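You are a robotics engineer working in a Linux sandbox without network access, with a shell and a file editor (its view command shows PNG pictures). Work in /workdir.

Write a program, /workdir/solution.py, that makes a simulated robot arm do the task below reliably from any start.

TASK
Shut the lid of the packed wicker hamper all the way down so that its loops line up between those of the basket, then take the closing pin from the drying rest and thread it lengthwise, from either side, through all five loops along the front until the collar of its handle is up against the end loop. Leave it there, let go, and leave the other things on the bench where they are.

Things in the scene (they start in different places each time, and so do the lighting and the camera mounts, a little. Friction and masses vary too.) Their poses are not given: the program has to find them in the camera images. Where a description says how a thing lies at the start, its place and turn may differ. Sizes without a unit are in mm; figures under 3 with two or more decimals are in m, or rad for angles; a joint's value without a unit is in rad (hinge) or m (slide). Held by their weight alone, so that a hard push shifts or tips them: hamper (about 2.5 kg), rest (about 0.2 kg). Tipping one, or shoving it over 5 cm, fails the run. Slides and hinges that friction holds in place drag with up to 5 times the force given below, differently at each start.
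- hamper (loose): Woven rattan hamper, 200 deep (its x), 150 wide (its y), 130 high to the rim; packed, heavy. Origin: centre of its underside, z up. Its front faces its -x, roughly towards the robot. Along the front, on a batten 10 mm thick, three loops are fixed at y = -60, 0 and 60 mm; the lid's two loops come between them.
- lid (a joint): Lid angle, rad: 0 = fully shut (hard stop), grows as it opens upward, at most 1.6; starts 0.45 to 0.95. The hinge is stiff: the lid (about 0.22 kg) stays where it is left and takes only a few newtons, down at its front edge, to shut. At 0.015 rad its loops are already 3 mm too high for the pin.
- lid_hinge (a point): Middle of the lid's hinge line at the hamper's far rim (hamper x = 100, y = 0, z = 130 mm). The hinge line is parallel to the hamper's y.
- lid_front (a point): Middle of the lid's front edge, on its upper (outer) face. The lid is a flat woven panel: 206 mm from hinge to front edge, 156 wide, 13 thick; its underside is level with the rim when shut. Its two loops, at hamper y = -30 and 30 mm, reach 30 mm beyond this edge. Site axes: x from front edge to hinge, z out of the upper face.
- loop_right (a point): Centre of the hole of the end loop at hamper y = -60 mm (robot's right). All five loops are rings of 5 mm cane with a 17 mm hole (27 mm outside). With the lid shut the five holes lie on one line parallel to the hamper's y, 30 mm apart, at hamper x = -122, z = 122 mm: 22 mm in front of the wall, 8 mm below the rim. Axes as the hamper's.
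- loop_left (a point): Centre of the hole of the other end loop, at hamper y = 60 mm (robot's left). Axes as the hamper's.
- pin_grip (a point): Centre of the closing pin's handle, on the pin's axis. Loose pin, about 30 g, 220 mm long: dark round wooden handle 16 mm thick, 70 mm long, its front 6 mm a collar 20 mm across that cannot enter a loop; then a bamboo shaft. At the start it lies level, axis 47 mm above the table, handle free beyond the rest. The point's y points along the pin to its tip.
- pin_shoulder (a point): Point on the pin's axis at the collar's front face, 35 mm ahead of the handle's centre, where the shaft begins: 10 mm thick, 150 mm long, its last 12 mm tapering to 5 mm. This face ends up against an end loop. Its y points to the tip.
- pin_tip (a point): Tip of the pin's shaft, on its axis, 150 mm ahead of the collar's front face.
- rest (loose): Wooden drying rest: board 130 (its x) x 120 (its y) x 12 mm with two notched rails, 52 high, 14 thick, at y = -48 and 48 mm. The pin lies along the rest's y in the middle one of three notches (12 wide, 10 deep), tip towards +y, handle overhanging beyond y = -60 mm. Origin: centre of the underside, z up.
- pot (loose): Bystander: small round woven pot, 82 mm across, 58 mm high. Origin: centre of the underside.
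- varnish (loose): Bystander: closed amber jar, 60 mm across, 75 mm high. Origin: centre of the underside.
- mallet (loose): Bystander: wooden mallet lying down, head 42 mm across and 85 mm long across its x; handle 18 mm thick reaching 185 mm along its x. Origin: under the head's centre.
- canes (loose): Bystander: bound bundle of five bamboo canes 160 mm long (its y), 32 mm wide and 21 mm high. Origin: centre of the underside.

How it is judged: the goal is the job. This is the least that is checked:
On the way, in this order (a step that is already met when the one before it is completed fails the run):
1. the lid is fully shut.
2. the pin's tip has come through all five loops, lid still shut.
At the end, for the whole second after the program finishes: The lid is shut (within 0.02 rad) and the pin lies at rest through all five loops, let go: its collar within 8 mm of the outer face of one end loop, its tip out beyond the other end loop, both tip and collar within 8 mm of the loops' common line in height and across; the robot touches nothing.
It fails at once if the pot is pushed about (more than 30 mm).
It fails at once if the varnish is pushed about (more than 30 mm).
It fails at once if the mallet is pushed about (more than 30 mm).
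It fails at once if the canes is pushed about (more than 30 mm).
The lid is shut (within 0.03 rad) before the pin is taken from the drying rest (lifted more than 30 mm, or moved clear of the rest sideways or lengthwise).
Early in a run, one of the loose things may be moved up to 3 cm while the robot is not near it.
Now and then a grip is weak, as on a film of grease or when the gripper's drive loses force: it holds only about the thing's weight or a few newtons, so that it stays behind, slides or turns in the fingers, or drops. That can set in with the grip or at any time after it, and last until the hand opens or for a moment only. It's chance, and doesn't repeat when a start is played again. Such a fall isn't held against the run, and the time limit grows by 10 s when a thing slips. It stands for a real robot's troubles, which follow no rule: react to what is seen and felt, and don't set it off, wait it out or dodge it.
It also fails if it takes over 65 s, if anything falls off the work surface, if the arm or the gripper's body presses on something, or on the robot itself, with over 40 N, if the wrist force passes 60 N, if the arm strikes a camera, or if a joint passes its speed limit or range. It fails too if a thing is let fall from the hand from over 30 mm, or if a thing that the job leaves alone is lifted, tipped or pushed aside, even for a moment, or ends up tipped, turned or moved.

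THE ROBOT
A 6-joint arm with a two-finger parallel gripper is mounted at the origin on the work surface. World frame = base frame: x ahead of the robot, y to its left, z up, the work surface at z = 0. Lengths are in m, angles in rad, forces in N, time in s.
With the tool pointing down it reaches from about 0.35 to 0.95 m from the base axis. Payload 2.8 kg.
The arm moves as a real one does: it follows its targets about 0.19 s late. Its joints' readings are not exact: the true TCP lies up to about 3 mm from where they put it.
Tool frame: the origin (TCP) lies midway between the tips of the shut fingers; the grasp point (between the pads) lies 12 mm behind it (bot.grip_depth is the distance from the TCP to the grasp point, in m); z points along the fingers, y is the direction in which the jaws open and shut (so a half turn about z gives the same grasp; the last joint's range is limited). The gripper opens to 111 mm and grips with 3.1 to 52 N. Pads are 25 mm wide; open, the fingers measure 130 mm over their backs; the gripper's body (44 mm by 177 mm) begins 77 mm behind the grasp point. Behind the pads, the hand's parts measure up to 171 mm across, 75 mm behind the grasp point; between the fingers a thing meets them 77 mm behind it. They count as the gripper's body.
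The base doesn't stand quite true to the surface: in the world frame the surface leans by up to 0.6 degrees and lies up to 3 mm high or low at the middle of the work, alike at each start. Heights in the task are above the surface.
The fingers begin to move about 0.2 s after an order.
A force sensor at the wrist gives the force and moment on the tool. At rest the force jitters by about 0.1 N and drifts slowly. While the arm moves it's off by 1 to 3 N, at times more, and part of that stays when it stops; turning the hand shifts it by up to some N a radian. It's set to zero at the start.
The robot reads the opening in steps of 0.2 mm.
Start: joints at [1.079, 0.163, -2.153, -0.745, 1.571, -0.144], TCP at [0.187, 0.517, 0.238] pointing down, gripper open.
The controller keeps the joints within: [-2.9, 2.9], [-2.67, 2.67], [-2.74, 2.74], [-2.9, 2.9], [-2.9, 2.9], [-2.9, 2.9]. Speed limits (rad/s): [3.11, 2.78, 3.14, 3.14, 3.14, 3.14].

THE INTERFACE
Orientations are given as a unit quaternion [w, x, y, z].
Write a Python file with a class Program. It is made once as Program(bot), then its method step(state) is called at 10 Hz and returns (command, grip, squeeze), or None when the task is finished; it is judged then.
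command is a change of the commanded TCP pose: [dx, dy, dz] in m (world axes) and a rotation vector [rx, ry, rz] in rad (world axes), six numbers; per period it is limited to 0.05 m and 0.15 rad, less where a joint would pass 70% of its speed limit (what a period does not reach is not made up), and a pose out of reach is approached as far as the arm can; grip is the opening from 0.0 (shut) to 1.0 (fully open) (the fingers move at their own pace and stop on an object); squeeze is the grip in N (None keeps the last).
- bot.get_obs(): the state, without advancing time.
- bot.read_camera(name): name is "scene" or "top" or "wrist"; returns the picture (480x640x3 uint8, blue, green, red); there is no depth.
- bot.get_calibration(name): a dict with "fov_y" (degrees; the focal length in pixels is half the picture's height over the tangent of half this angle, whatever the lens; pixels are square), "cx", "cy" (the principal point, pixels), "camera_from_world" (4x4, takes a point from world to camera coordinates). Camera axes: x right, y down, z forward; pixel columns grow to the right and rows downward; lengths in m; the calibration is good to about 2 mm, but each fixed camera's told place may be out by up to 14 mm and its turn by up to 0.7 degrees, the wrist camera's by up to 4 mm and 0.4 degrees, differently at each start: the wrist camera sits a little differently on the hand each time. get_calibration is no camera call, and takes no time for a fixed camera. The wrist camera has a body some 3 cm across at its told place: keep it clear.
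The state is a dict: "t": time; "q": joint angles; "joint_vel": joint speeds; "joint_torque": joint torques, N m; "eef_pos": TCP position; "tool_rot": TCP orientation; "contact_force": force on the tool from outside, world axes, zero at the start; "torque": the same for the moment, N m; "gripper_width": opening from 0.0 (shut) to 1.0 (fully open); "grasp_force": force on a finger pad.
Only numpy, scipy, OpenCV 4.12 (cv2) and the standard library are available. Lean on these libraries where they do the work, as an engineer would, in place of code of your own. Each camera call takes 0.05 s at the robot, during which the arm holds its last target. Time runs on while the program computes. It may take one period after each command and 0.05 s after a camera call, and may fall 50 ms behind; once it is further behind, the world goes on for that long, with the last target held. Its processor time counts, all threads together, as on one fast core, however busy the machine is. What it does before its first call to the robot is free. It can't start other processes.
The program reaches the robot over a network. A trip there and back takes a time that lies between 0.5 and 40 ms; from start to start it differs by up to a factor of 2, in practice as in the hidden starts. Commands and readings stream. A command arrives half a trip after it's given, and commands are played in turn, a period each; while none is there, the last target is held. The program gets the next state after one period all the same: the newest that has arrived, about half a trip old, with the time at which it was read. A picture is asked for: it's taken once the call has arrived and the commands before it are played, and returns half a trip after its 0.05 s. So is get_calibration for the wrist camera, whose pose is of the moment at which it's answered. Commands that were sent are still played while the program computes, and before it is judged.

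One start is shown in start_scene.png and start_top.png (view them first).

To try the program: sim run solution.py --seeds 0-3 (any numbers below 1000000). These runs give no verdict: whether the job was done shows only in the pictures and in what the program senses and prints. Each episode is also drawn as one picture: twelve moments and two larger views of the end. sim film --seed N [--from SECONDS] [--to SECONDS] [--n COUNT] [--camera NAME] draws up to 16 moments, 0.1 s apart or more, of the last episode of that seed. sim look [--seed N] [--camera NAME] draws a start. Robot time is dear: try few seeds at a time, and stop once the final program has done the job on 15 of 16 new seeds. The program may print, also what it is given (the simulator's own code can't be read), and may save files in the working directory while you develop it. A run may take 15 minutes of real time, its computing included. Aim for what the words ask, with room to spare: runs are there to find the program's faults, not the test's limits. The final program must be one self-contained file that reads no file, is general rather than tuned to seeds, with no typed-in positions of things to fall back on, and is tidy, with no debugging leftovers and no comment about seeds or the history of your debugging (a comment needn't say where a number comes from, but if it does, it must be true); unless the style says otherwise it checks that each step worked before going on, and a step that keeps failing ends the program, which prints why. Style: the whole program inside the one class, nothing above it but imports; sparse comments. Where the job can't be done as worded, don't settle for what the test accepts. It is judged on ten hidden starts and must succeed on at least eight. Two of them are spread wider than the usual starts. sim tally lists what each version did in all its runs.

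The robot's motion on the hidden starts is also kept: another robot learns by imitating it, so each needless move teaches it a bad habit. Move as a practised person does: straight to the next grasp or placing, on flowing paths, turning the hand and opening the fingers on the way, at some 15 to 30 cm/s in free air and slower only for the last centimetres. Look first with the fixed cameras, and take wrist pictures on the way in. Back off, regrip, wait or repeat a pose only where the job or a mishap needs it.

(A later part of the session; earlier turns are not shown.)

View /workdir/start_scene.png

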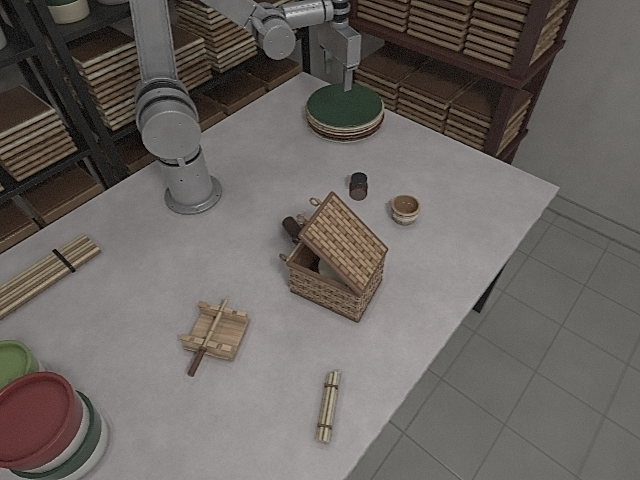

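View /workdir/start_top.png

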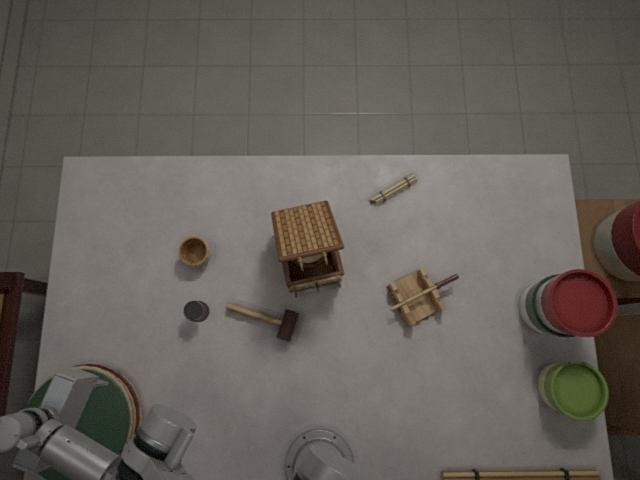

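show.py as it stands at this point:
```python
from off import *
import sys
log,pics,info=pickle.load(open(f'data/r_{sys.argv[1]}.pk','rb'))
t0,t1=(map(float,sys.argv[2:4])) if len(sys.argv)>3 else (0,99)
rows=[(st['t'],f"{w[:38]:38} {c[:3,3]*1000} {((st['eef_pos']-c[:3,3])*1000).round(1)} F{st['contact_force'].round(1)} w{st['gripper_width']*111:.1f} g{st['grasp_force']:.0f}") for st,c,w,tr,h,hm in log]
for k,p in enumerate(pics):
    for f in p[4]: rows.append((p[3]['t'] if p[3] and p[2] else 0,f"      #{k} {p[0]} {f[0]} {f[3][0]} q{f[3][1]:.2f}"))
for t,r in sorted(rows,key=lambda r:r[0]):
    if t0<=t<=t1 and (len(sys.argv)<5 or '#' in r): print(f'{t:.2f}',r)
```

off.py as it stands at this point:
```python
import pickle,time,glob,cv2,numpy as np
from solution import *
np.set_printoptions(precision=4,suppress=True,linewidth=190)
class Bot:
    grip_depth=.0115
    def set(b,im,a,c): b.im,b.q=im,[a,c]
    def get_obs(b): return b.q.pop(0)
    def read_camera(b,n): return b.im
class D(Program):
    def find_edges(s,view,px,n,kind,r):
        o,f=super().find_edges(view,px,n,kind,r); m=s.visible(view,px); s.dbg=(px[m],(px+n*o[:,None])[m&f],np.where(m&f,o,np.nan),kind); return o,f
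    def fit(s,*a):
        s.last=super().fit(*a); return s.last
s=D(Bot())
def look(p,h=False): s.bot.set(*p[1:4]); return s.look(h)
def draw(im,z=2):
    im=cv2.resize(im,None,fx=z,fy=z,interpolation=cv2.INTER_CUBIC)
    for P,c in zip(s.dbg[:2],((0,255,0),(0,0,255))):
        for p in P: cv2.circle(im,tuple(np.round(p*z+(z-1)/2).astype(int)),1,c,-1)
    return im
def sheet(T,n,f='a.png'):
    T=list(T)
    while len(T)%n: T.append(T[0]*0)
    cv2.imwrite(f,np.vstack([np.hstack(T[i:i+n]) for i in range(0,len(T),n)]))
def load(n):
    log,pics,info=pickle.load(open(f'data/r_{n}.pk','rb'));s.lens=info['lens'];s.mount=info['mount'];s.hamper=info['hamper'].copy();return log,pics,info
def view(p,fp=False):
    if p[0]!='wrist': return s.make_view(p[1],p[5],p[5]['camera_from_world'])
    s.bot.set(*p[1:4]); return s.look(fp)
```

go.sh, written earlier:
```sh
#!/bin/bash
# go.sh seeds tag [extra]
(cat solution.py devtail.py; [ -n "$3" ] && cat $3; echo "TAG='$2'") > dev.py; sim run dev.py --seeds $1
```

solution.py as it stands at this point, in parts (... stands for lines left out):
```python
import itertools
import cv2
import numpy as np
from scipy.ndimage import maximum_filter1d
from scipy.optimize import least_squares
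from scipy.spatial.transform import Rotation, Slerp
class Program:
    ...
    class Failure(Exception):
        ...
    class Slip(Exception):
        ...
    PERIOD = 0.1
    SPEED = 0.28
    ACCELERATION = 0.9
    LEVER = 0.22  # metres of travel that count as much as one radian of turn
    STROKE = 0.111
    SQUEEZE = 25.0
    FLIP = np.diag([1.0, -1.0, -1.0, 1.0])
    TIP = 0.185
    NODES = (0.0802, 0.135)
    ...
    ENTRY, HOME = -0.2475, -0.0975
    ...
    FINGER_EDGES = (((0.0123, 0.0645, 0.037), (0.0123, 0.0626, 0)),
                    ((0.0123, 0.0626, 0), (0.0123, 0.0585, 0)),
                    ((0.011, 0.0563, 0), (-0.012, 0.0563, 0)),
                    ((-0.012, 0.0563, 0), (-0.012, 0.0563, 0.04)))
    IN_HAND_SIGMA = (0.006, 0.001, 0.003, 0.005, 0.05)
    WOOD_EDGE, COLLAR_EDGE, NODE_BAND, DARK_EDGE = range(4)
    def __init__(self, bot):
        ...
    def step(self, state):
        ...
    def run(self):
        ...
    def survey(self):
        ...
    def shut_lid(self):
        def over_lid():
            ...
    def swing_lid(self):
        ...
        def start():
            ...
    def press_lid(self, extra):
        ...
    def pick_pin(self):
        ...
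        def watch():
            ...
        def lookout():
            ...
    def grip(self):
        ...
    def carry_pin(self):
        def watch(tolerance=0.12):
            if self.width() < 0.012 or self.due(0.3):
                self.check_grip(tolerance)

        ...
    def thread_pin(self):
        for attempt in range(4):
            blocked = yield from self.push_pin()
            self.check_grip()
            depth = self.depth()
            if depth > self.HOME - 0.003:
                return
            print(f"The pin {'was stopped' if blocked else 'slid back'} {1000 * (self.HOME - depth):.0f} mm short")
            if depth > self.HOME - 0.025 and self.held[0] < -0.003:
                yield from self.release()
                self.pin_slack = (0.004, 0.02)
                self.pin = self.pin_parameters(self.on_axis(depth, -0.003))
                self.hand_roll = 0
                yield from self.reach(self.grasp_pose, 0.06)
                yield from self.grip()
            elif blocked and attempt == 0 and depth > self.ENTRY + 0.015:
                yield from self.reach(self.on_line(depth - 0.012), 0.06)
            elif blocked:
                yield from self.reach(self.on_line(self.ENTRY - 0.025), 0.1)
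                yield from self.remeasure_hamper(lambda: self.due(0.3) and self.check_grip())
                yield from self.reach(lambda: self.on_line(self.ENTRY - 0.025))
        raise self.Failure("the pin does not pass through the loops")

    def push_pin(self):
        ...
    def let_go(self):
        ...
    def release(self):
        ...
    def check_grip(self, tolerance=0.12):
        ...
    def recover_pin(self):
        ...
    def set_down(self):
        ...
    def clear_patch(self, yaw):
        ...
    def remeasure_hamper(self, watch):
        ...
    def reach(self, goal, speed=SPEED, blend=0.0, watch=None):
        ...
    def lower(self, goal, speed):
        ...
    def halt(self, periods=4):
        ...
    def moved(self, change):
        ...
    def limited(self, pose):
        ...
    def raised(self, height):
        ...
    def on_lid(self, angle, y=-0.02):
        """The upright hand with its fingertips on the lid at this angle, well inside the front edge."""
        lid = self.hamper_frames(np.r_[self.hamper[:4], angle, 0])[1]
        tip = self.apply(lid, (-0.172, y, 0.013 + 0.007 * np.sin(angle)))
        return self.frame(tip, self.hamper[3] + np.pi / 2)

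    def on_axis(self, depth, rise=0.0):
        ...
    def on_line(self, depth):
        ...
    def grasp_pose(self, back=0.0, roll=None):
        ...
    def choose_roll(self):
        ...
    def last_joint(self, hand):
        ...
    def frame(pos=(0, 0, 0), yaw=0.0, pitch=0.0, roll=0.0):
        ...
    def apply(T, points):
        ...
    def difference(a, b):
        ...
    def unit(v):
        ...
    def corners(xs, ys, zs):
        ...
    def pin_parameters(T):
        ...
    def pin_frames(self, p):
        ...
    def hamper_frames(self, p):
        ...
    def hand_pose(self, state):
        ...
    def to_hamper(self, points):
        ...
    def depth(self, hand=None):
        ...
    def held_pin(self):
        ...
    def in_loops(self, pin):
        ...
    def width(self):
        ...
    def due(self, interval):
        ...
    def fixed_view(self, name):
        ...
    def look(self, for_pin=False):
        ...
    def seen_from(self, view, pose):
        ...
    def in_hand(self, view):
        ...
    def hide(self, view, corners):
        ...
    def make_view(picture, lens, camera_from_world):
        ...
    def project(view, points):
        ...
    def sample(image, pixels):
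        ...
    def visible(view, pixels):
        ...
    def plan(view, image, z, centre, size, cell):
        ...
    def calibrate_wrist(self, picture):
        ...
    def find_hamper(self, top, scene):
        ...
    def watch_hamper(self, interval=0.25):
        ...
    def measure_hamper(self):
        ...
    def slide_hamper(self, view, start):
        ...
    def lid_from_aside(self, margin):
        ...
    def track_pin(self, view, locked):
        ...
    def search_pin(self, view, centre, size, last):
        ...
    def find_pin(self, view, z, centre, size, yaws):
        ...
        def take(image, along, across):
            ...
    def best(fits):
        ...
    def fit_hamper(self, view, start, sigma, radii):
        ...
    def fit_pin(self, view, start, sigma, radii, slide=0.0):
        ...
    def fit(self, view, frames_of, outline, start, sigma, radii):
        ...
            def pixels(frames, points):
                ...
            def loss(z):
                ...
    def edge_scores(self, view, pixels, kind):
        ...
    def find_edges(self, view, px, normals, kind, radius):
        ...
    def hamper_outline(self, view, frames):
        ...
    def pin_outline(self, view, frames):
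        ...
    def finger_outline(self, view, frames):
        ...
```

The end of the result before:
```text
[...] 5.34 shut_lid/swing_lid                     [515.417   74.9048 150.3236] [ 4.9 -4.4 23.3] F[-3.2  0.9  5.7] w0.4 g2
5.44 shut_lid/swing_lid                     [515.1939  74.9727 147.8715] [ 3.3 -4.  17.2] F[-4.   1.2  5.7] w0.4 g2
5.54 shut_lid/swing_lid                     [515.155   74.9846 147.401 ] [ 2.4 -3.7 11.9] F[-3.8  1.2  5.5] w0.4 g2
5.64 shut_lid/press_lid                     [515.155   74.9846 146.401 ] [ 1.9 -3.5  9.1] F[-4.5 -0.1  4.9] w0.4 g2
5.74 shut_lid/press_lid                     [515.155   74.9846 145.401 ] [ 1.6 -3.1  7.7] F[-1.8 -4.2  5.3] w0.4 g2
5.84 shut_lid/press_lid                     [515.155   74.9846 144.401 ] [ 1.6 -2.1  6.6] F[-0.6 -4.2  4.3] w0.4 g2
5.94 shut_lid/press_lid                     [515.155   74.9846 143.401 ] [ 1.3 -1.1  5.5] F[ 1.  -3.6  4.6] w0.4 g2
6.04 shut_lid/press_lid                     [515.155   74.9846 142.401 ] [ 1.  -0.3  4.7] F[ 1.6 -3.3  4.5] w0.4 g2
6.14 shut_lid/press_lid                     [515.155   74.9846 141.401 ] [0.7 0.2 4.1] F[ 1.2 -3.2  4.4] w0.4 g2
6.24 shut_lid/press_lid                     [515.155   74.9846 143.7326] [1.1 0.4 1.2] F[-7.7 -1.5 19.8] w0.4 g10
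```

```bash
cd /workdir; sed -i 's/(-0.172, y, 0.013/(-0.167, y, 0.013/' solution.py; ./go.sh 7-14 d | grep -v drawn
```

```text
seed 7: ran (17.42 s, 0.1 s of it while the program computed)
  peaks (forces smoothed over 0.04 s; joint_speed as a share of its limit): {'wrist_N': 24.22, 'joint_speed': 0.27}
  printed:
    Done at 16.1 s
    file 577_59_d hamper [ 0.5647  0.0466  0.0039 -0.1666  0.     -0.0007] pin in hamper [-122.5053  -63.3887  119.5186 -123.4352   86.6081  119.21  ] roll 0.15
seed 8: ran (17.85 s, 0.12 s of it while the program computed)
  peaks (forces smoothed over 0.04 s; joint_speed as a share of its limit): {'wrist_N': 20.66, 'joint_speed': 0.26}
  printed:
    Done at 16.6 s
    file 515_246_d hamper [ 0.5135  0.2577  0.0032  0.1572  0.     -0.0001] pin in hamper [-121.3642  -62.2612  120.3931 -121.4677   87.7384  120.1066] roll 0
seed 9: ran (17.92 s, 0.11 s of it while the program computed)
  peaks (forces smoothed over 0.04 s; joint_speed as a share of its limit): {'wrist_N': 25.78, 'joint_speed': 0.25}
  printed:
    Done at 16.6 s
    file 564_110_d hamper [0.5755 0.1068 0.0037 0.159  0.     0.0005] pin in hamper [-122.0847  -62.405   119.4112 -120.7725   87.5892  119.4979] roll 0
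seed 10: ran (17.76 s, 0.09 s of it while the program computed)
  peaks (forces smoothed over 0.04 s; joint_speed as a share of its limit): {'wrist_N': 26.51, 'joint_speed': 0.2}
  printed:
    Done at 16.5 s
    file 613_116_d hamper [ 0.6162  0.0849  0.0027 -0.2162  0.     -0.0011] pin in hamper [-122.1414  -62.4714  120.5059 -122.3936   87.5284  120.4852] roll 0
seed 11: ran (18.05 s, 0.07 s of it while the program computed)
  peaks (forces smoothed over 0.04 s; joint_speed as a share of its limit): {'wrist_N': 18.22, 'joint_speed': 0.26}
  printed:
    Done at 16.8 s
    file 574_137_d hamper [ 0.5787  0.1692  0.0035 -0.2913  0.     -0.0004] pin in hamper [-121.7666  -62.5878  119.8253 -121.9032   87.4119  119.5214] roll 0
seed 12: ran (45.9 s, 0.85 s of it while the program computed)
  peaks (forces smoothed over 0.04 s; joint_speed as a share of its limit): {'wrist_N': 31.27, 'joint_speed': 0.28}
  printed:
    At 14.9 s the pin slipped in the fingers; taking it again
    At 24.3 s the fingers missed the pin; taking it again
    At 30.1 s the fingers missed the pin; taking it again
    At 35.9 s the fingers missed the pin; taking it again
    At 41.8 s the fingers missed the pin; taking it again
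    Stopped at 44.4 s: the pin could not be threaded in five tries
    file 510_237_d hamper [ 0.4886  0.2483  0.0034 -0.2113  0.      0.0006] pin in hamper [ 130.9845 -299.0347    9.3589  130.0051 -149.5319   -2.8052] roll 0
seed 13: ran (16.97 s, 0.12 s of it while the program computed)
  peaks (forces smoothed over 0.04 s; joint_speed as a share of its limit): {'wrist_N': 24.06, 'joint_speed': 0.24}
  printed:
    Done at 15.6 s
    file 621_115_d hamper [ 0.607   0.0835  0.0037 -0.1586  0.     -0.0004] pin in hamper [-121.4642  -62.2878  119.5257 -121.4592   87.7122  119.4672] roll 0
seed 14: ran (16.54 s, 0.09 s of it while the program computed)
  peaks (forces smoothed over 0.04 s; joint_speed as a share of its limit): {'wrist_N': 27.32, 'joint_speed': 0.26}
  printed:
    Done at 15.2 s
    file 586_91_d hamper [0.6089 0.0703 0.0034 0.2118 0.     0.0001] pin in hamper [-121.71    -62.5468  117.9302 -121.4781   87.453   118.0276] roll 0
8 run
```

```bash
cd /workdir; python3 show.py 510_237_d 10 25.5
```

```bash
cd /workdir; ls pics | grep _12.png; cat > pv.py <<'E'
from off import *
import sys
log,pics,info=load(sys.argv[1]);T=[]
for k in map(int,sys.argv[2:]):
    p=pics[k]
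    if not p[4]: T.append(p[1]);continue
    f=max(p[4],key=lambda f:f[3][1]);v=view(p,'pin' in f[1])
    if f[0] in('grip','check_grip') or np.linalg.norm(f[3][0][:2])<.1: v=s.in_hand(v)
    s.dbg=([],[])
    if 'hamper' in f[1]: s.fit_hamper(v,f[3][0],(1e-6,)*6,(3,))
    else: s.fit_pin(v,f[3][0],(1e-6,)*5,(3,))
    T.append(cv2.putText(draw(p[1],1),str(k),(10,30),0,1,(0,255,255)))
sheet(T,3)
E
```

```text
10.04 carry_pin/reach                        [ 478.885  -402.576   102.1062] [  4.5  -8.3 -27.7] F[ 0.4 -1.9  0.8] w15.5 g25
10.20 carry_pin/reach                        [ 472.9807 -388.1306  108.5077] [  9.9 -22.3 -18.3] F[-0.6 -0.6 -0.7] w15.5 g25
10.30 carry_pin/reach                        [ 464.1778 -366.5939  110.8052] [ 17.8 -42.8 -12.6] F[ 1.5 -1.5 -1.4] w15.5 g25
10.35       #17 wrist check_grip [ 0.0022  0.0005  0.0104 -0.0024 -0.0044] q0.98
10.45 carry_pin/reach                        [ 454.0459 -341.8057  111.0927] [ 19.4 -55.2  -3.8] F[-0.7 -0.8 -0. ] w15.5 g25
10.55 carry_pin/reach                        [ 443.914  -317.0174  111.3802] [ 22.7 -64.1  -2.8] F[ 0.1 -0.9  0.7] w15.5 g25
10.65 carry_pin/reach                        [ 433.7822 -292.2292  111.6678] [ 24.8 -68.5  -2. ] F[-1.6 -0.1 -0.6] w15.5 g25
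10.70       #18 wrist check_grip [ 0.0022  0.0004  0.0102 -0.0038  0.002 ] q0.89
10.80 carry_pin/reach                        [ 423.6503 -267.441   111.9553] [ 22.7 -61.6  -0.6] F[ 0.6 -1.  -0.2] w15.5 g25
10.90 carry_pin/reach                        [ 413.5184 -242.6527  112.2428] [ 25.2 -67.5  -0.7] F[-1.1  1.1 -0.9] w15.5 g25
11.00 carry_pin/reach                        [ 403.385  -217.8622  112.5484] [ 25.9 -69.5  -1.5] F[1.6 0.2 1. ] w15.5 g25
11.06       #19 wrist check_grip [ 0.0022  0.0004  0.0099 -0.0033  0.0095] q0.94
11.16 carry_pin/reach                        [ 393.2517 -193.0718  112.8541] [ 22.7 -60.8  -0.7] F[ 0.9 -0.9 -1.4] w15.5 g25
11.26 carry_pin/reach                        [ 383.1183 -168.2813  113.1597] [ 25.5 -67.1  -0.8] F[-1.  -0.4 -0.1] w15.5 g25
11.36 carry_pin/reach                        [ 372.9871 -143.4943  113.4395] [ 26.4 -69.3  -1.5] F[-1.9  1.6 -1.9] w15.5 g25
11.41       #20 wrist check_grip [ 0.0022  0.0005  0.0103 -0.0032 -0.0015] q0.99
11.51 carry_pin/reach                        [ 362.856  -118.7073  113.7192] [ 23.6 -61.6  -1. ] F[-0.7 -0.7 -0.4] w15.5 g25
11.61 carry_pin/reach                        [353.178  -95.0288 113.9865] [ 25.7 -66.3  -0.9] F[-0.6 -0.1  1.1] w15.5 g25
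11.71 carry_pin/reach                        [344.4312 -73.6288 114.228 ] [ 26.2 -65.2  -1.3] F[-0.8  1.4 -0.1] w15.5 g25
11.81 carry_pin/reach                        [336.6211 -54.5203 114.4437] [ 31.5 -63.1   1.8] F[-0.9  0.5 -1.1] w15.5 g25
11.86       #21 wrist check_grip [ 0.0022  0.0005  0.0105 -0.0027 -0.0068] q1.00
11.96 carry_pin/reach                        [329.7544 -37.7202 114.6333] [ 39.1 -53.    8.8] F[-0.7  0.4  0. ] w15.5 g25
12.06 carry_pin/reach                        [323.8402 -23.2505 114.7966] [ 44.9 -52.8  11.5] F[-0.1 -1.1  0.8] w15.5 g25
12.16 carry_pin/reach                        [318.8913 -11.1424 114.9333] [ 49.1 -49.3  14. ] F[ 0.8 -0.2  0.3] w15.5 g25
12.22       #22 wrist check_grip [ 0.0022  0.0005  0.0105 -0.0025 -0.0069] q0.99
12.32 carry_pin/reach                        [314.9268  -1.4428 115.0428] [ 52.3 -38.6  18.8] F[-0.5 -0.1  0.5] w15.5 g25
12.42 carry_pin/reach                        [312.1971   5.2358 115.1181] [ 53.9 -35.4  20.1] F[-1.2  0.5 -1.3] w15.5 g25
12.52 thread_pin/push_pin                    [312.7214   7.6802 115.1197] [ 52.1 -27.9  21.5] F[-0.1  0.9 -0.3] w15.5 g25
12.57       #23 wrist check_grip [ 0.0022  0.0005  0.0105 -0.0024 -0.0076] q0.98
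12.67 thread_pin/push_pin                    [313.6653  12.0801 115.1226] [ 50.1 -21.1  23.8] F[-0.   0.7 -0.2] w15.5 g25
12.77 thread_pin/push_pin                    [314.6091  16.48   115.1255] [ 48.5 -21.   23.7] F[-0.5  0.5  0.1] w15.5 g25
12.87 thread_pin/push_pin                    [315.5529  20.8799 115.1284] [ 47.2 -21.1  23.3] F[-0.1 -0.3  0.3] w15.5 g25
12.92       #24 wrist check_grip [ 0.0021  0.0004  0.0105 -0.0023 -0.0076] q0.96
13.02 thread_pin/push_pin                    [316.4968  25.2798 115.1313] [ 46.2 -19.   23.3] F[ 0.1  0.2 -0.2] w15.5 g25
13.12 thread_pin/push_pin                    [317.4406  29.6797 115.1342] [ 44.8 -19.4  22.5] F[-0.6  0.4  0.3] w15.5 g25
13.22 thread_pin/push_pin                    [318.238   33.9025 115.0669] [ 43.2 -19.   20.8] F[-1.1 -1.2  0.8] w15.5 g25
13.28       #25 wrist check_grip [ 0.0021  0.0004  0.0104 -0.0018 -0.0257] q0.98
13.38 thread_pin/push_pin                    [319.1818  38.3024 115.0698] [ 43.9 -16.9  19.9] F[-0.9 -0.7  1.5] w15.5 g25
13.47 thread_pin/push_pin                    [320.1256  42.7023 115.0727] [ 44.4 -17.7  20.3] F[-0.9 -1.1  1.5] w15.5 g25
13.57 thread_pin/push_pin                    [321.0694  47.1022 115.0756] [ 44.7 -18.   20.6] F[ 0.2 -1.   2. ] w15.5 g25
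13.68 thread_pin/push_pin                    [322.5376  53.9465 115.08  ] [ 44.2 -20.5  20.5] F[-1.4 -1.4  1.8] w15.5 g25
13.78 thread_pin/push_pin                    [324.2128  61.3748 114.7588] [ 43.5 -23.6  20.8] F[-0.7 -1.2  1.6] w15.5 g25
13.82       #26 wrist check_grip [ 0.0024  0.0005  0.0108  0.0007 -0.0608] q0.98
13.93 thread_pin/push_pin                    [325.8907  69.1969 114.7639] [ 44.1 -24.3  21.3] F[-1.6 -0.1  3.1] w15.5 g25
14.03 thread_pin/push_pin                    [327.5687  77.0189 114.7691] [ 45.3 -27.2  22.6] F[ 0.9 -0.8  2.5] w15.5 g25
14.12 thread_pin/push_pin                    [329.2466  84.841  114.7742] [ 44.6 -27.5  22. ] F[0.7 0.1 2.8] w15.5 g25
14.22 thread_pin/push_pin                    [330.9245  92.663  114.7793] [ 43.9 -27.5  21.4] F[ 1.8 -1.2  2. ] w15.5 g25
14.32 thread_pin/push_pin                    [332.3609  99.5713 114.7043] [ 43.8 -26.8  21.2] F[-1.1 -1.1  2.7] w15.5 g25
14.38       #27 wrist check_grip [ 0.0027  0.0004  0.0111  0.0015 -0.1034] q0.94
14.47 thread_pin/push_pin                    [334.1356 107.859  114.7044] [ 43.9 -25.   20.9] F[-0.7 -0.5  3.7] w15.5 g25
14.57 thread_pin/push_pin                    [335.8135 115.6811 114.7096] [ 43.3 -27.6  20.5] F[-0.6 -0.5  2.7] w15.5 g25
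14.68 thread_pin/push_pin                    [337.4915 123.5031 114.7147] [ 43.5 -27.7  21. ] F[-1.  -0.1  2.9] w15.5 g25
14.78 thread_pin/push_pin                    [339.1694 131.3252 114.7198] [ 43.4 -27.7  21. ] F[-1.5 -1.7  3.7] w15.5 g25
14.88 recover_pin/halt                       [339.6728 133.6718 114.7214] [ 44.4 -22.4  20.8] F[-1.7 -1.4  4.8] w15.5 g25
14.93       #28 wrist check_grip [ 0.0032  0.0005  0.0118  0.0003 -0.168 ] q0.96
15.03 recover_pin/halt                       [339.8238 134.3758 114.7218] [ 46.4 -12.7  20.6] F[-0.6 -2.3  4. ] w15.5 g25
15.13 recover_pin/set_down                   [338.0874 126.2815 114.7165] [48.7 -1.5 20.5] F[-1.1 -1.6  5. ] w15.5 g25
15.23 recover_pin/set_down                   [335.99   116.5039 114.7101] [51.2  9.7 20.7] F[-0.5 -0.6  5.1] w15.5 g25
15.33 recover_pin/set_down                   [333.8926 106.7263 114.7037] [53.4 19.2 20.7] F[-0.8  1.3  5. ] w15.5 g25
15.43 recover_pin/set_down                   [331.7952  96.9487 114.6972] [54.4 23.9 19.3] F[0.6 2.4 4.1] w15.5 g25
15.53 recover_pin/set_down                   [329.6978  87.1712 114.6908] [53.5 24.7 17.9] F[-0.1  0.7  3. ] w15.5 g25
15.63 recover_pin/set_down                   [327.6004  77.3936 114.6844] [53.  23.2 18.5] F[-0.5  0.1  1.1] w15.5 g25
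15.73 recover_pin/set_down                   [325.503  67.616 114.678] [53.  21.8 19.5] F[-0.1 -0.  -0. ] w15.5 g25
15.83 recover_pin/set_down                   [323.4056  57.8385 114.6716] [53.4 21.1 20.2] F[-1.9 -0.7 -0.6] w15.5 g25
15.93 recover_pin/set_down                   [321.3082  48.0609 114.6651] [53.5 20.7 20.4] F[-0.2 -0.2 -0.1] w15.5 g25
16.03 recover_pin/set_down                   [319.2108  38.2833 114.6587] [53.4 20.5 20.4] F[ 0.6  0.1 -0.2] w15.5 g25
16.13 recover_pin/set_down                   [317.1134  28.5058 114.6523] [53.5 20.5 20.5] F[-0.2 -0.2 -0.6] w15.5 g25
16.23 recover_pin/set_down                   [315.016   18.7282 114.6459] [53.5 20.5 20.6] F[-0.4  0.6  0. ] w15.5 g25
16.33 recover_pin/set_down                   [313.0228   9.4364 114.6398] [53.4 20.  20.6] F[0.1 0.2 0.7] w15.5 g25
16.43 recover_pin/set_down                   [311.7858   3.6696 122.88  ] [52.5 16.  12.4] F[ 0.1 -0.5 -0.7] w15.5 g25
16.53 recover_pin/set_down                   [319.0826  -3.2503 128.6551] [43.  13.5  6.6] F[-1.2  0.9 -1.9] w15.5 g25
16.63 recover_pin/set_down                   [334.8561 -11.0908 131.683 ] [26.5 13.4  7.2] F[ 0.   1.  -0.3] w15.5 g25
16.73 recover_pin/set_down                   [352.9376 -19.1132 133.8716] [ 7.5 14.9  9.5] F[-1.  -0.  -0.7] w15.5 g25
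16.83 recover_pin/set_down                   [371.0192 -27.1357 136.0601] [ 0.3 14.9 14.4] F[-1.5  0.8  0.4] w15.5 g25
16.93 recover_pin/set_down                   [389.1008 -35.1582 138.2487] [-1.9 15.  18.2] F[-0.3  0.2 -0.4] w15.5 g25
17.03 recover_pin/set_down                   [407.1824 -43.1806 140.4372] [-3.2 15.1 18.6] F[-0.3 -1.1 -0.2] w15.5 g25
17.13 recover_pin/set_down                   [425.2639 -51.2031 142.6258] [-4.  15.2 18.1] F[-0.7 -0.3 -1.2] w15.5 g25
17.23 recover_pin/set_down                   [443.3455 -59.2256 144.8143] [-4.4 15.2 17.9] F[ 0.5  1.5 -0.5] w15.5 g25
17.33 recover_pin/set_down                   [461.4271 -67.248  147.0029] [-4.4 15.2 18. ] F[-0.5  1.1 -0.3] w15.5 g25
17.43 recover_pin/set_down                   [479.5087 -75.2705 149.1914] [-4.5 15.1 18.2] F[-1.4 -0.   0.4] w15.5 g25
17.53 recover_pin/set_down                   [491.4139 -80.5526 145.4735] [ 1.7 12.4 24.3] F[-1.5  0.5 -0.2] w15.5 g25
17.63 recover_pin/set_down                   [496.8071 -82.9455 136.3021] [14.3  6.7 35.7] F[-0.9  0.3 -1. ] w15.5 g25
17.73 recover_pin/set_down                   [498.3286 -83.6205 124.4192] [28.1  0.5 47.6] F[-0.7 -1.7 -1.1] w15.5 g25
17.83 recover_pin/set_down                   [499.8501 -84.2956 112.5364] [35.4 -3.1 53.4] F[-1.1 -2.1 -0.5] w15.5 g25
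17.93 recover_pin/set_down                   [501.3716 -84.9707 100.6536] [37.8 -4.4 55. ] F[-0.3 -0.8  2. ] w15.5 g25
18.03 recover_pin/set_down                   [501.6308 -87.5046  88.9273] [40.6 -3.2 55.9] F[-0.1  0.3 -0.1] w15.5 g25
18.13 recover_pin/set_down                   [501.8901 -90.0385  77.201 ] [43.3 -1.8 56.8] F[-0.5 -1.2 -1. ] w15.5 g25
18.23 recover_pin/set_down                   [501.3847 -93.1421  65.6203] [46.5 -0.7 57.7] F[0.7 0.1 0.7] w15.5 g25
18.33 recover_pin/set_down                   [500.8828 -95.7093  53.9089] [49.2 -0.9 58.9] F[0.5 0.3 0.2] w15.5 g25
18.43 recover_pin/set_down                   [500.5038 -97.5635  42.0591] [50.7 -2.1 59.7] F[-1.   0.5  0.4] w15.5 g25
18.53 recover_pin/set_down                   [500.278  -98.6556  30.111 ] [50.6 -3.7 59.8] F[-0.7  0.2  0.2] w15.5 g25
18.63 recover_pin/set_down/lower             [500.1839 -99.1106  25.1327] [50.4 -5.6 53.1] F[-0.7 -0.4 -0.2] w15.5 g25
18.73 recover_pin/set_down/lower             [500.0898 -99.5656  20.1543] [50.2 -6.8 46.3] F[-0.7  0.3  0.4] w15.7 g6
18.83 recover_pin/set_down/lower             [ 500.     -100.       15.4013] [49.4 -6.9 40.5] F[0.3 1.4 0.1] w15.7 g6
18.93 recover_pin/release                    [ 500.     -100.       15.4013] [48.7 -6.8 32.5] F[ 0.3 -0.2  0.4] w15.7 g6
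19.03 recover_pin/release                    [ 500.     -100.       15.4013] [48.2 -6.7 26.4] F[-0.3 -0.5 -0.2] w15.7 g6
19.13 recover_pin/release                    [ 500.     -100.       15.4013] [47.5 -6.5 22.3] F[-0.5  0.3 -0.4] w15.7 g6
19.23 recover_pin/reach                      [ 499.9349 -100.3151   19.6476] [47.6 -6.2 17.1] F[-0.3  0.4  0.3] w23.2 g0
19.33 recover_pin/reach                      [ 499.899  -100.4885   32.8926] [47.9 -6.1  4. ] F[-0.3  0.6  0.2] w26.5 g0
19.43 recover_pin/reach                      [ 499.8976 -100.4954   55.1361] [ 48.   -6.1 -17.9] F[-0.3  0.3  0.2] w27.0 g0
19.53 recover_pin/reach                      [ 499.9225 -100.3746   83.1358] [ 46.5  -5.6 -41.7] F[-1.2  0.  -1. ] w27.0 g0
19.63 recover_pin/reach                      [ 499.9465 -100.2589  109.9616] [ 46.   -5.6 -53.7] F[ 0.1 -0.3 -0.2] w27.0 g0
19.73 recover_pin/reach                      [ 499.9681 -100.1543  134.214 ] [ 44.7  -5.3 -55.9] F[ 0.4 -0.4 -0.2] w27.0 g0
19.83 recover_pin/reach                      [501.8482 -91.3874 156.8824] [ 41.8 -13.7 -52.9] F[ 0.7 -0.4 -0.8] w27.0 g0
19.93 recover_pin/reach                      [504.901  -77.1553 175.9212] [ 39.8 -28.3 -45.2] F[-0.1 -0.3 -0.3] w27.0 g0
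20.03 recover_pin/reach                      [507.6239 -64.4613 192.9025] [ 37.7 -40.5 -38. ] F[-0.4  2.4  2. ] w27.0 g0
20.13 recover_pin/reach                      [510.0144 -53.3169 207.811 ] [ 37.3 -44.2 -31.4] F[-1.4 -0.6  1.5] w34.7 g0
20.23 recover_pin/reach                      [512.0693 -43.7372 220.6261] [ 37.9 -42.1 -25.5] F[ 1.6 -1.9  0.8] w46.4 g0
20.33 recover_pin/reach                      [513.7838 -35.7438 231.3193] [ 38.7 -38.3 -19.9] F[-0.2 -0.2  1.6] w58.6 g0
20.43 recover_pin/reach                      [515.1512 -29.3692 239.8468] [ 39.7 -34.  -14.1] F[ 0.6 -0.7  1.8] w71.0 g0
20.53 recover_pin/reach                      [516.1592 -24.6697 246.1335] [ 40.7 -29.4  -8.1] F[0.7 0.8 0.7] w83.1 g0
20.63 recover_pin/reach                      [516.7792 -21.7794 250.    ] [ 41.7 -24.7  -1.9] F[ 0.2 -1.  -0.2] w95.5 g0
20.73 recover_pin/halt                       [516.9652 -20.9123 251.1599] [ 43.3 -18.9   5.6] F[ 0.3 -1.1  0.8] w107.2 g0
20.83 recover_pin/halt                       [517.021  -20.6522 251.5079] [ 45.4 -13.3  12.7] F[-0.4 -0.3  0.6] w110.5 g0
20.93 recover_pin/halt                       [517.0377 -20.5742 251.6123] [46.5 -9.7 16.9] F[-1.1  1.4  0.2] w111.0 g0
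21.03 recover_pin/halt                       [517.0428 -20.5508 251.6436] [46.9 -7.8 18.7] F[-0.3  0.5  0.4] w111.0 g0
21.13 pick_pin/reach                         [519.4045 -22.5932 243.3206] [44.7 -5.  27.6] F[-0.9  0.1  0. ] w111.0 g0
21.18       #29 wrist <genexpr> [ 0.5176 -0.0981  0.0028  1.3919 -0.0077] q0.02
21.18       #29 wrist <genexpr> [ 0.5467 -0.1065  0.0138  1.3648  0.0911] q0.77
21.18       #29 wrist <genexpr> [ 0.5448 -0.1163 -0.0082  1.3457  0.1424] q0.63
21.18       #29 wrist <genexpr> [ 0.5467 -0.1064  0.0139  1.3648  0.0942] q0.75
21.18       #29 wrist <genexpr> [ 0.5467 -0.1065  0.0138  1.365   0.0925] q0.75
21.18       #29 wrist <genexpr> [ 0.5468 -0.1057  0.016   1.3647  0.0455] q0.72
21.18       #29 wrist <genexpr> [ 0.5467 -0.1064  0.0141  1.3647  0.0959] q0.76
21.18       #29 wrist <genexpr> [ 0.552  -0.0747  0.0828  1.3538  0.4416] q0.53
21.18       #29 wrist <genexpr> [ 0.5502 -0.0838  0.0743  1.3626 -0.321 ] q0.63
21.18       #29 wrist <genexpr> [ 0.5499 -0.0844  0.0601  1.3494  0.6264] q0.67
21.44 pick_pin/reach                         [524.1604 -26.655  226.6499] [40.4 -0.4 45.4] F[-0.5  0.2  0.1] w111.0 g0
21.49       #30 wrist track_pin [ 0.5468 -0.106   0.0146  1.3611  0.0976] q0.70
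21.49       #30 wrist track_pin [ 0.5468 -0.106   0.0146  1.3622  0.0934] q0.73
21.59 pick_pin/reach                         [531.3121 -32.7338 201.6318] [35.3  5.2 69.5] F[-1.4 -0.5 -0.1] w108.3 g0
21.69 pick_pin/reach                         [538.537  -38.8722 176.3625] [34.5  8.1 88.7] F[-1.4 -1.2  0.6] w97.7 g0
21.79 pick_pin/reach                         [545.1091 -44.82   153.3119] [36.2  9.7 96.5] F[-1.4 -1.1  2.7] w85.6 g0
21.85       #31 wrist track_pin [ 0.5473 -0.1064  0.0126  1.3619  0.0827] q0.72
21.95 pick_pin/reach                         [550.9968 -50.1485 132.6616] [38.2  8.8 80.3] F[1.3 1.4 2.3] w66.1 g0
22.05 pick_pin/reach                         [550.6062 -59.1635 117.0069] [44.5 14.2 79.4] F[0.4 0.9 0.4] w53.7 g0
22.15 pick_pin/reach                         [549.9574 -68.6113 101.7292] [51.2 18.8 76.2] F[-0.5  0.7  1. ] w42.0 g0
22.20       #32 wrist track_pin [ 0.5474 -0.1051  0.0184  1.3655  0.0936] q0.86
22.30 pick_pin/reach                         [549.3086 -78.0591  86.4514] [54.1 19.1 63.5] F[-0.8  0.7 -0.8] w38.2 g0
22.40 pick_pin/reach                         [548.6598 -87.5068  71.1737] [55.9 21.4 67.5] F[-0.7  0.1  0.4] w38.0 g0
22.50 pick_pin/reach                         [549.1237 -95.8325  60.3121] [56.  21.1 65.9] F[-1.   0.3 -0.2] w38.0 g0
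22.55       #33 wrist track_pin [ 0.5502 -0.1044  0.0307  1.3849  0.194 ] q0.82
22.65 pick_pin/lower                         [549.2928 -98.9922  54.7894] [54.3 11.7 49.6] F[-0.2  0.9 -1.2] w38.0 g0
22.75 pick_pin/lower                         [ 549.3397 -100.0279   51.2393] [53.9  5.  43.2] F[-0.3 -0.5 -0.8] w38.0 g0
22.85 pick_pin/lower                         [ 549.3866 -101.0636   47.6891] [52.3  0.1 37.4] F[ 1.2 -0.1 -0.2] w38.0 g0
22.95 pick_pin/lower                         [ 549.4335 -102.0992   44.1389] [50.9 -2.7 33.9] F[ 0.4  0.5 -0.1] w38.0 g0
23.05 pick_pin/lower                         [ 549.4803 -103.1349   40.5888] [50.5 -4.3 33.4] F[-0.4  0.   0.5] w38.0 g0
23.15 pick_pin/lower                         [ 549.5272 -104.1706   37.0386] [50.4 -5.1 33.7] F[-0.8  0.3  0.5] w38.0 g0
23.25 pick_pin/lower                         [ 549.5741 -105.2063   33.4884] [50.  -5.7 33.4] F[-0.1  1.2  0.6] w38.0 g0
23.35 pick_pin/lower                         [ 549.621  -106.242    29.9383] [49.4 -6.1 32.9] F[-0.  -0.1  1.2] w38.0 g0
23.45 pick_pin/lower                         [ 549.6632 -107.1751   26.7397] [48.8 -6.7 31.9] F[-0.2  1.1  0.3] w38.0 g0
23.55 pick_pin/grip                          [ 549.6632 -107.1751   26.7397] [48.3 -8.2 28. ] F[ 0.3  0.7 -0.3] w38.0 g0
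23.65 pick_pin/grip                          [ 549.6632 -107.1751   26.7397] [47.6 -9.4 24.2] F[ 0.1 -0.3 -1.3] w38.0 g0
23.75 pick_pin/grip                          [ 549.6632 -107.1751   26.7397] [ 47.1 -10.1  21.7] F[-0.3 -0.1 -0. ] w38.0 g0
23.85 pick_pin/grip                          [ 549.6632 -107.1751   26.7397] [ 47.1 -10.4  21.4] F[ 0.1 -0.2 -0.2] w30.3 g0
23.95 pick_pin/grip                          [ 549.6632 -107.1751   26.7397] [47.4 -9.5 21.6] F[-0.1  0.2 -0.1] w18.6 g0
24.05 pick_pin/grip                          [ 549.6632 -107.1751   26.7397] [47.6 -8.7 21.6] F[ 0.2  0.3 -0. ] w6.4 g0
24.15 pick_pin/grip                          [ 549.6632 -107.1751   26.7397] [48.5 -8.4 22.1] F[-0.6  0.3  0.2] w0.9 g0
24.25 recover_pin/halt                       [ 549.6632 -107.1751   26.7397] [49.1 -8.4 22.5] F[-0.4  0.3 -0. ] w0.4 g0
24.31       #34 wrist grip [-0.0005 -0.0002 -0.0198 -0.0061  0.004 ] q0.16
24.41 recover_pin/halt                       [ 549.6632 -107.1751   26.7397] [49.4 -8.4 22.6] F[-0.4  0.3  0.2] w0.4 g0
24.51 recover_pin/release                    [ 549.6632 -107.1751   26.7397] [49.5 -8.4 22.7] F[-0.2  0.1  0.2] w0.4 g0
24.61 recover_pin/release                    [ 549.6632 -107.1751   26.7397] [49.5 -8.4 22.7] F[-0.2  0.1  0.2] w0.4 g0
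24.71 recover_pin/release                    [ 549.6632 -107.1751   26.7397] [49.6 -8.4 22.7] F[-0.3  0.2  0.2] w0.4 g0
24.81 recover_pin/release                    [ 549.6632 -107.1751   26.7397] [49.6 -8.4 22.7] F[-0.5  0.   0.2] w8.0 g0
24.91 recover_pin/release                    [ 549.6632 -107.1751   26.7397] [49.6 -8.4 22.7] F[-0.3 -0.   0.3] w19.9 g0
25.01 recover_pin/reach                      [ 549.6632 -107.1751   35.7397] [49.6 -8.4 13.8] F[-0.3  0.3  0. ] w26.1 g0
25.11 recover_pin/reach                      [ 549.6632 -107.1751   53.7397] [49.6 -8.4 -4.3] F[-0.1  0.1 -0.1] w27.0 g0
25.21 recover_pin/reach                      [ 549.6632 -107.1751   80.7397] [ 49.4  -8.4 -30.1] F[ 0.4  0.4 -1.2] w27.0 g0
25.31 recover_pin/reach                      [ 549.6632 -107.1751  107.7837] [ 47.8  -7.9 -48.4] F[ 0.5 -0.6 -1.1] w27.0 g0
25.41 recover_pin/reach                      [ 549.6632 -107.1751  132.2553] [ 48.4  -8.1 -52.4] F[ 0.8  0.  -0.6] w27.0 g0
```

```text
film_28_12.png
look_12.png
```

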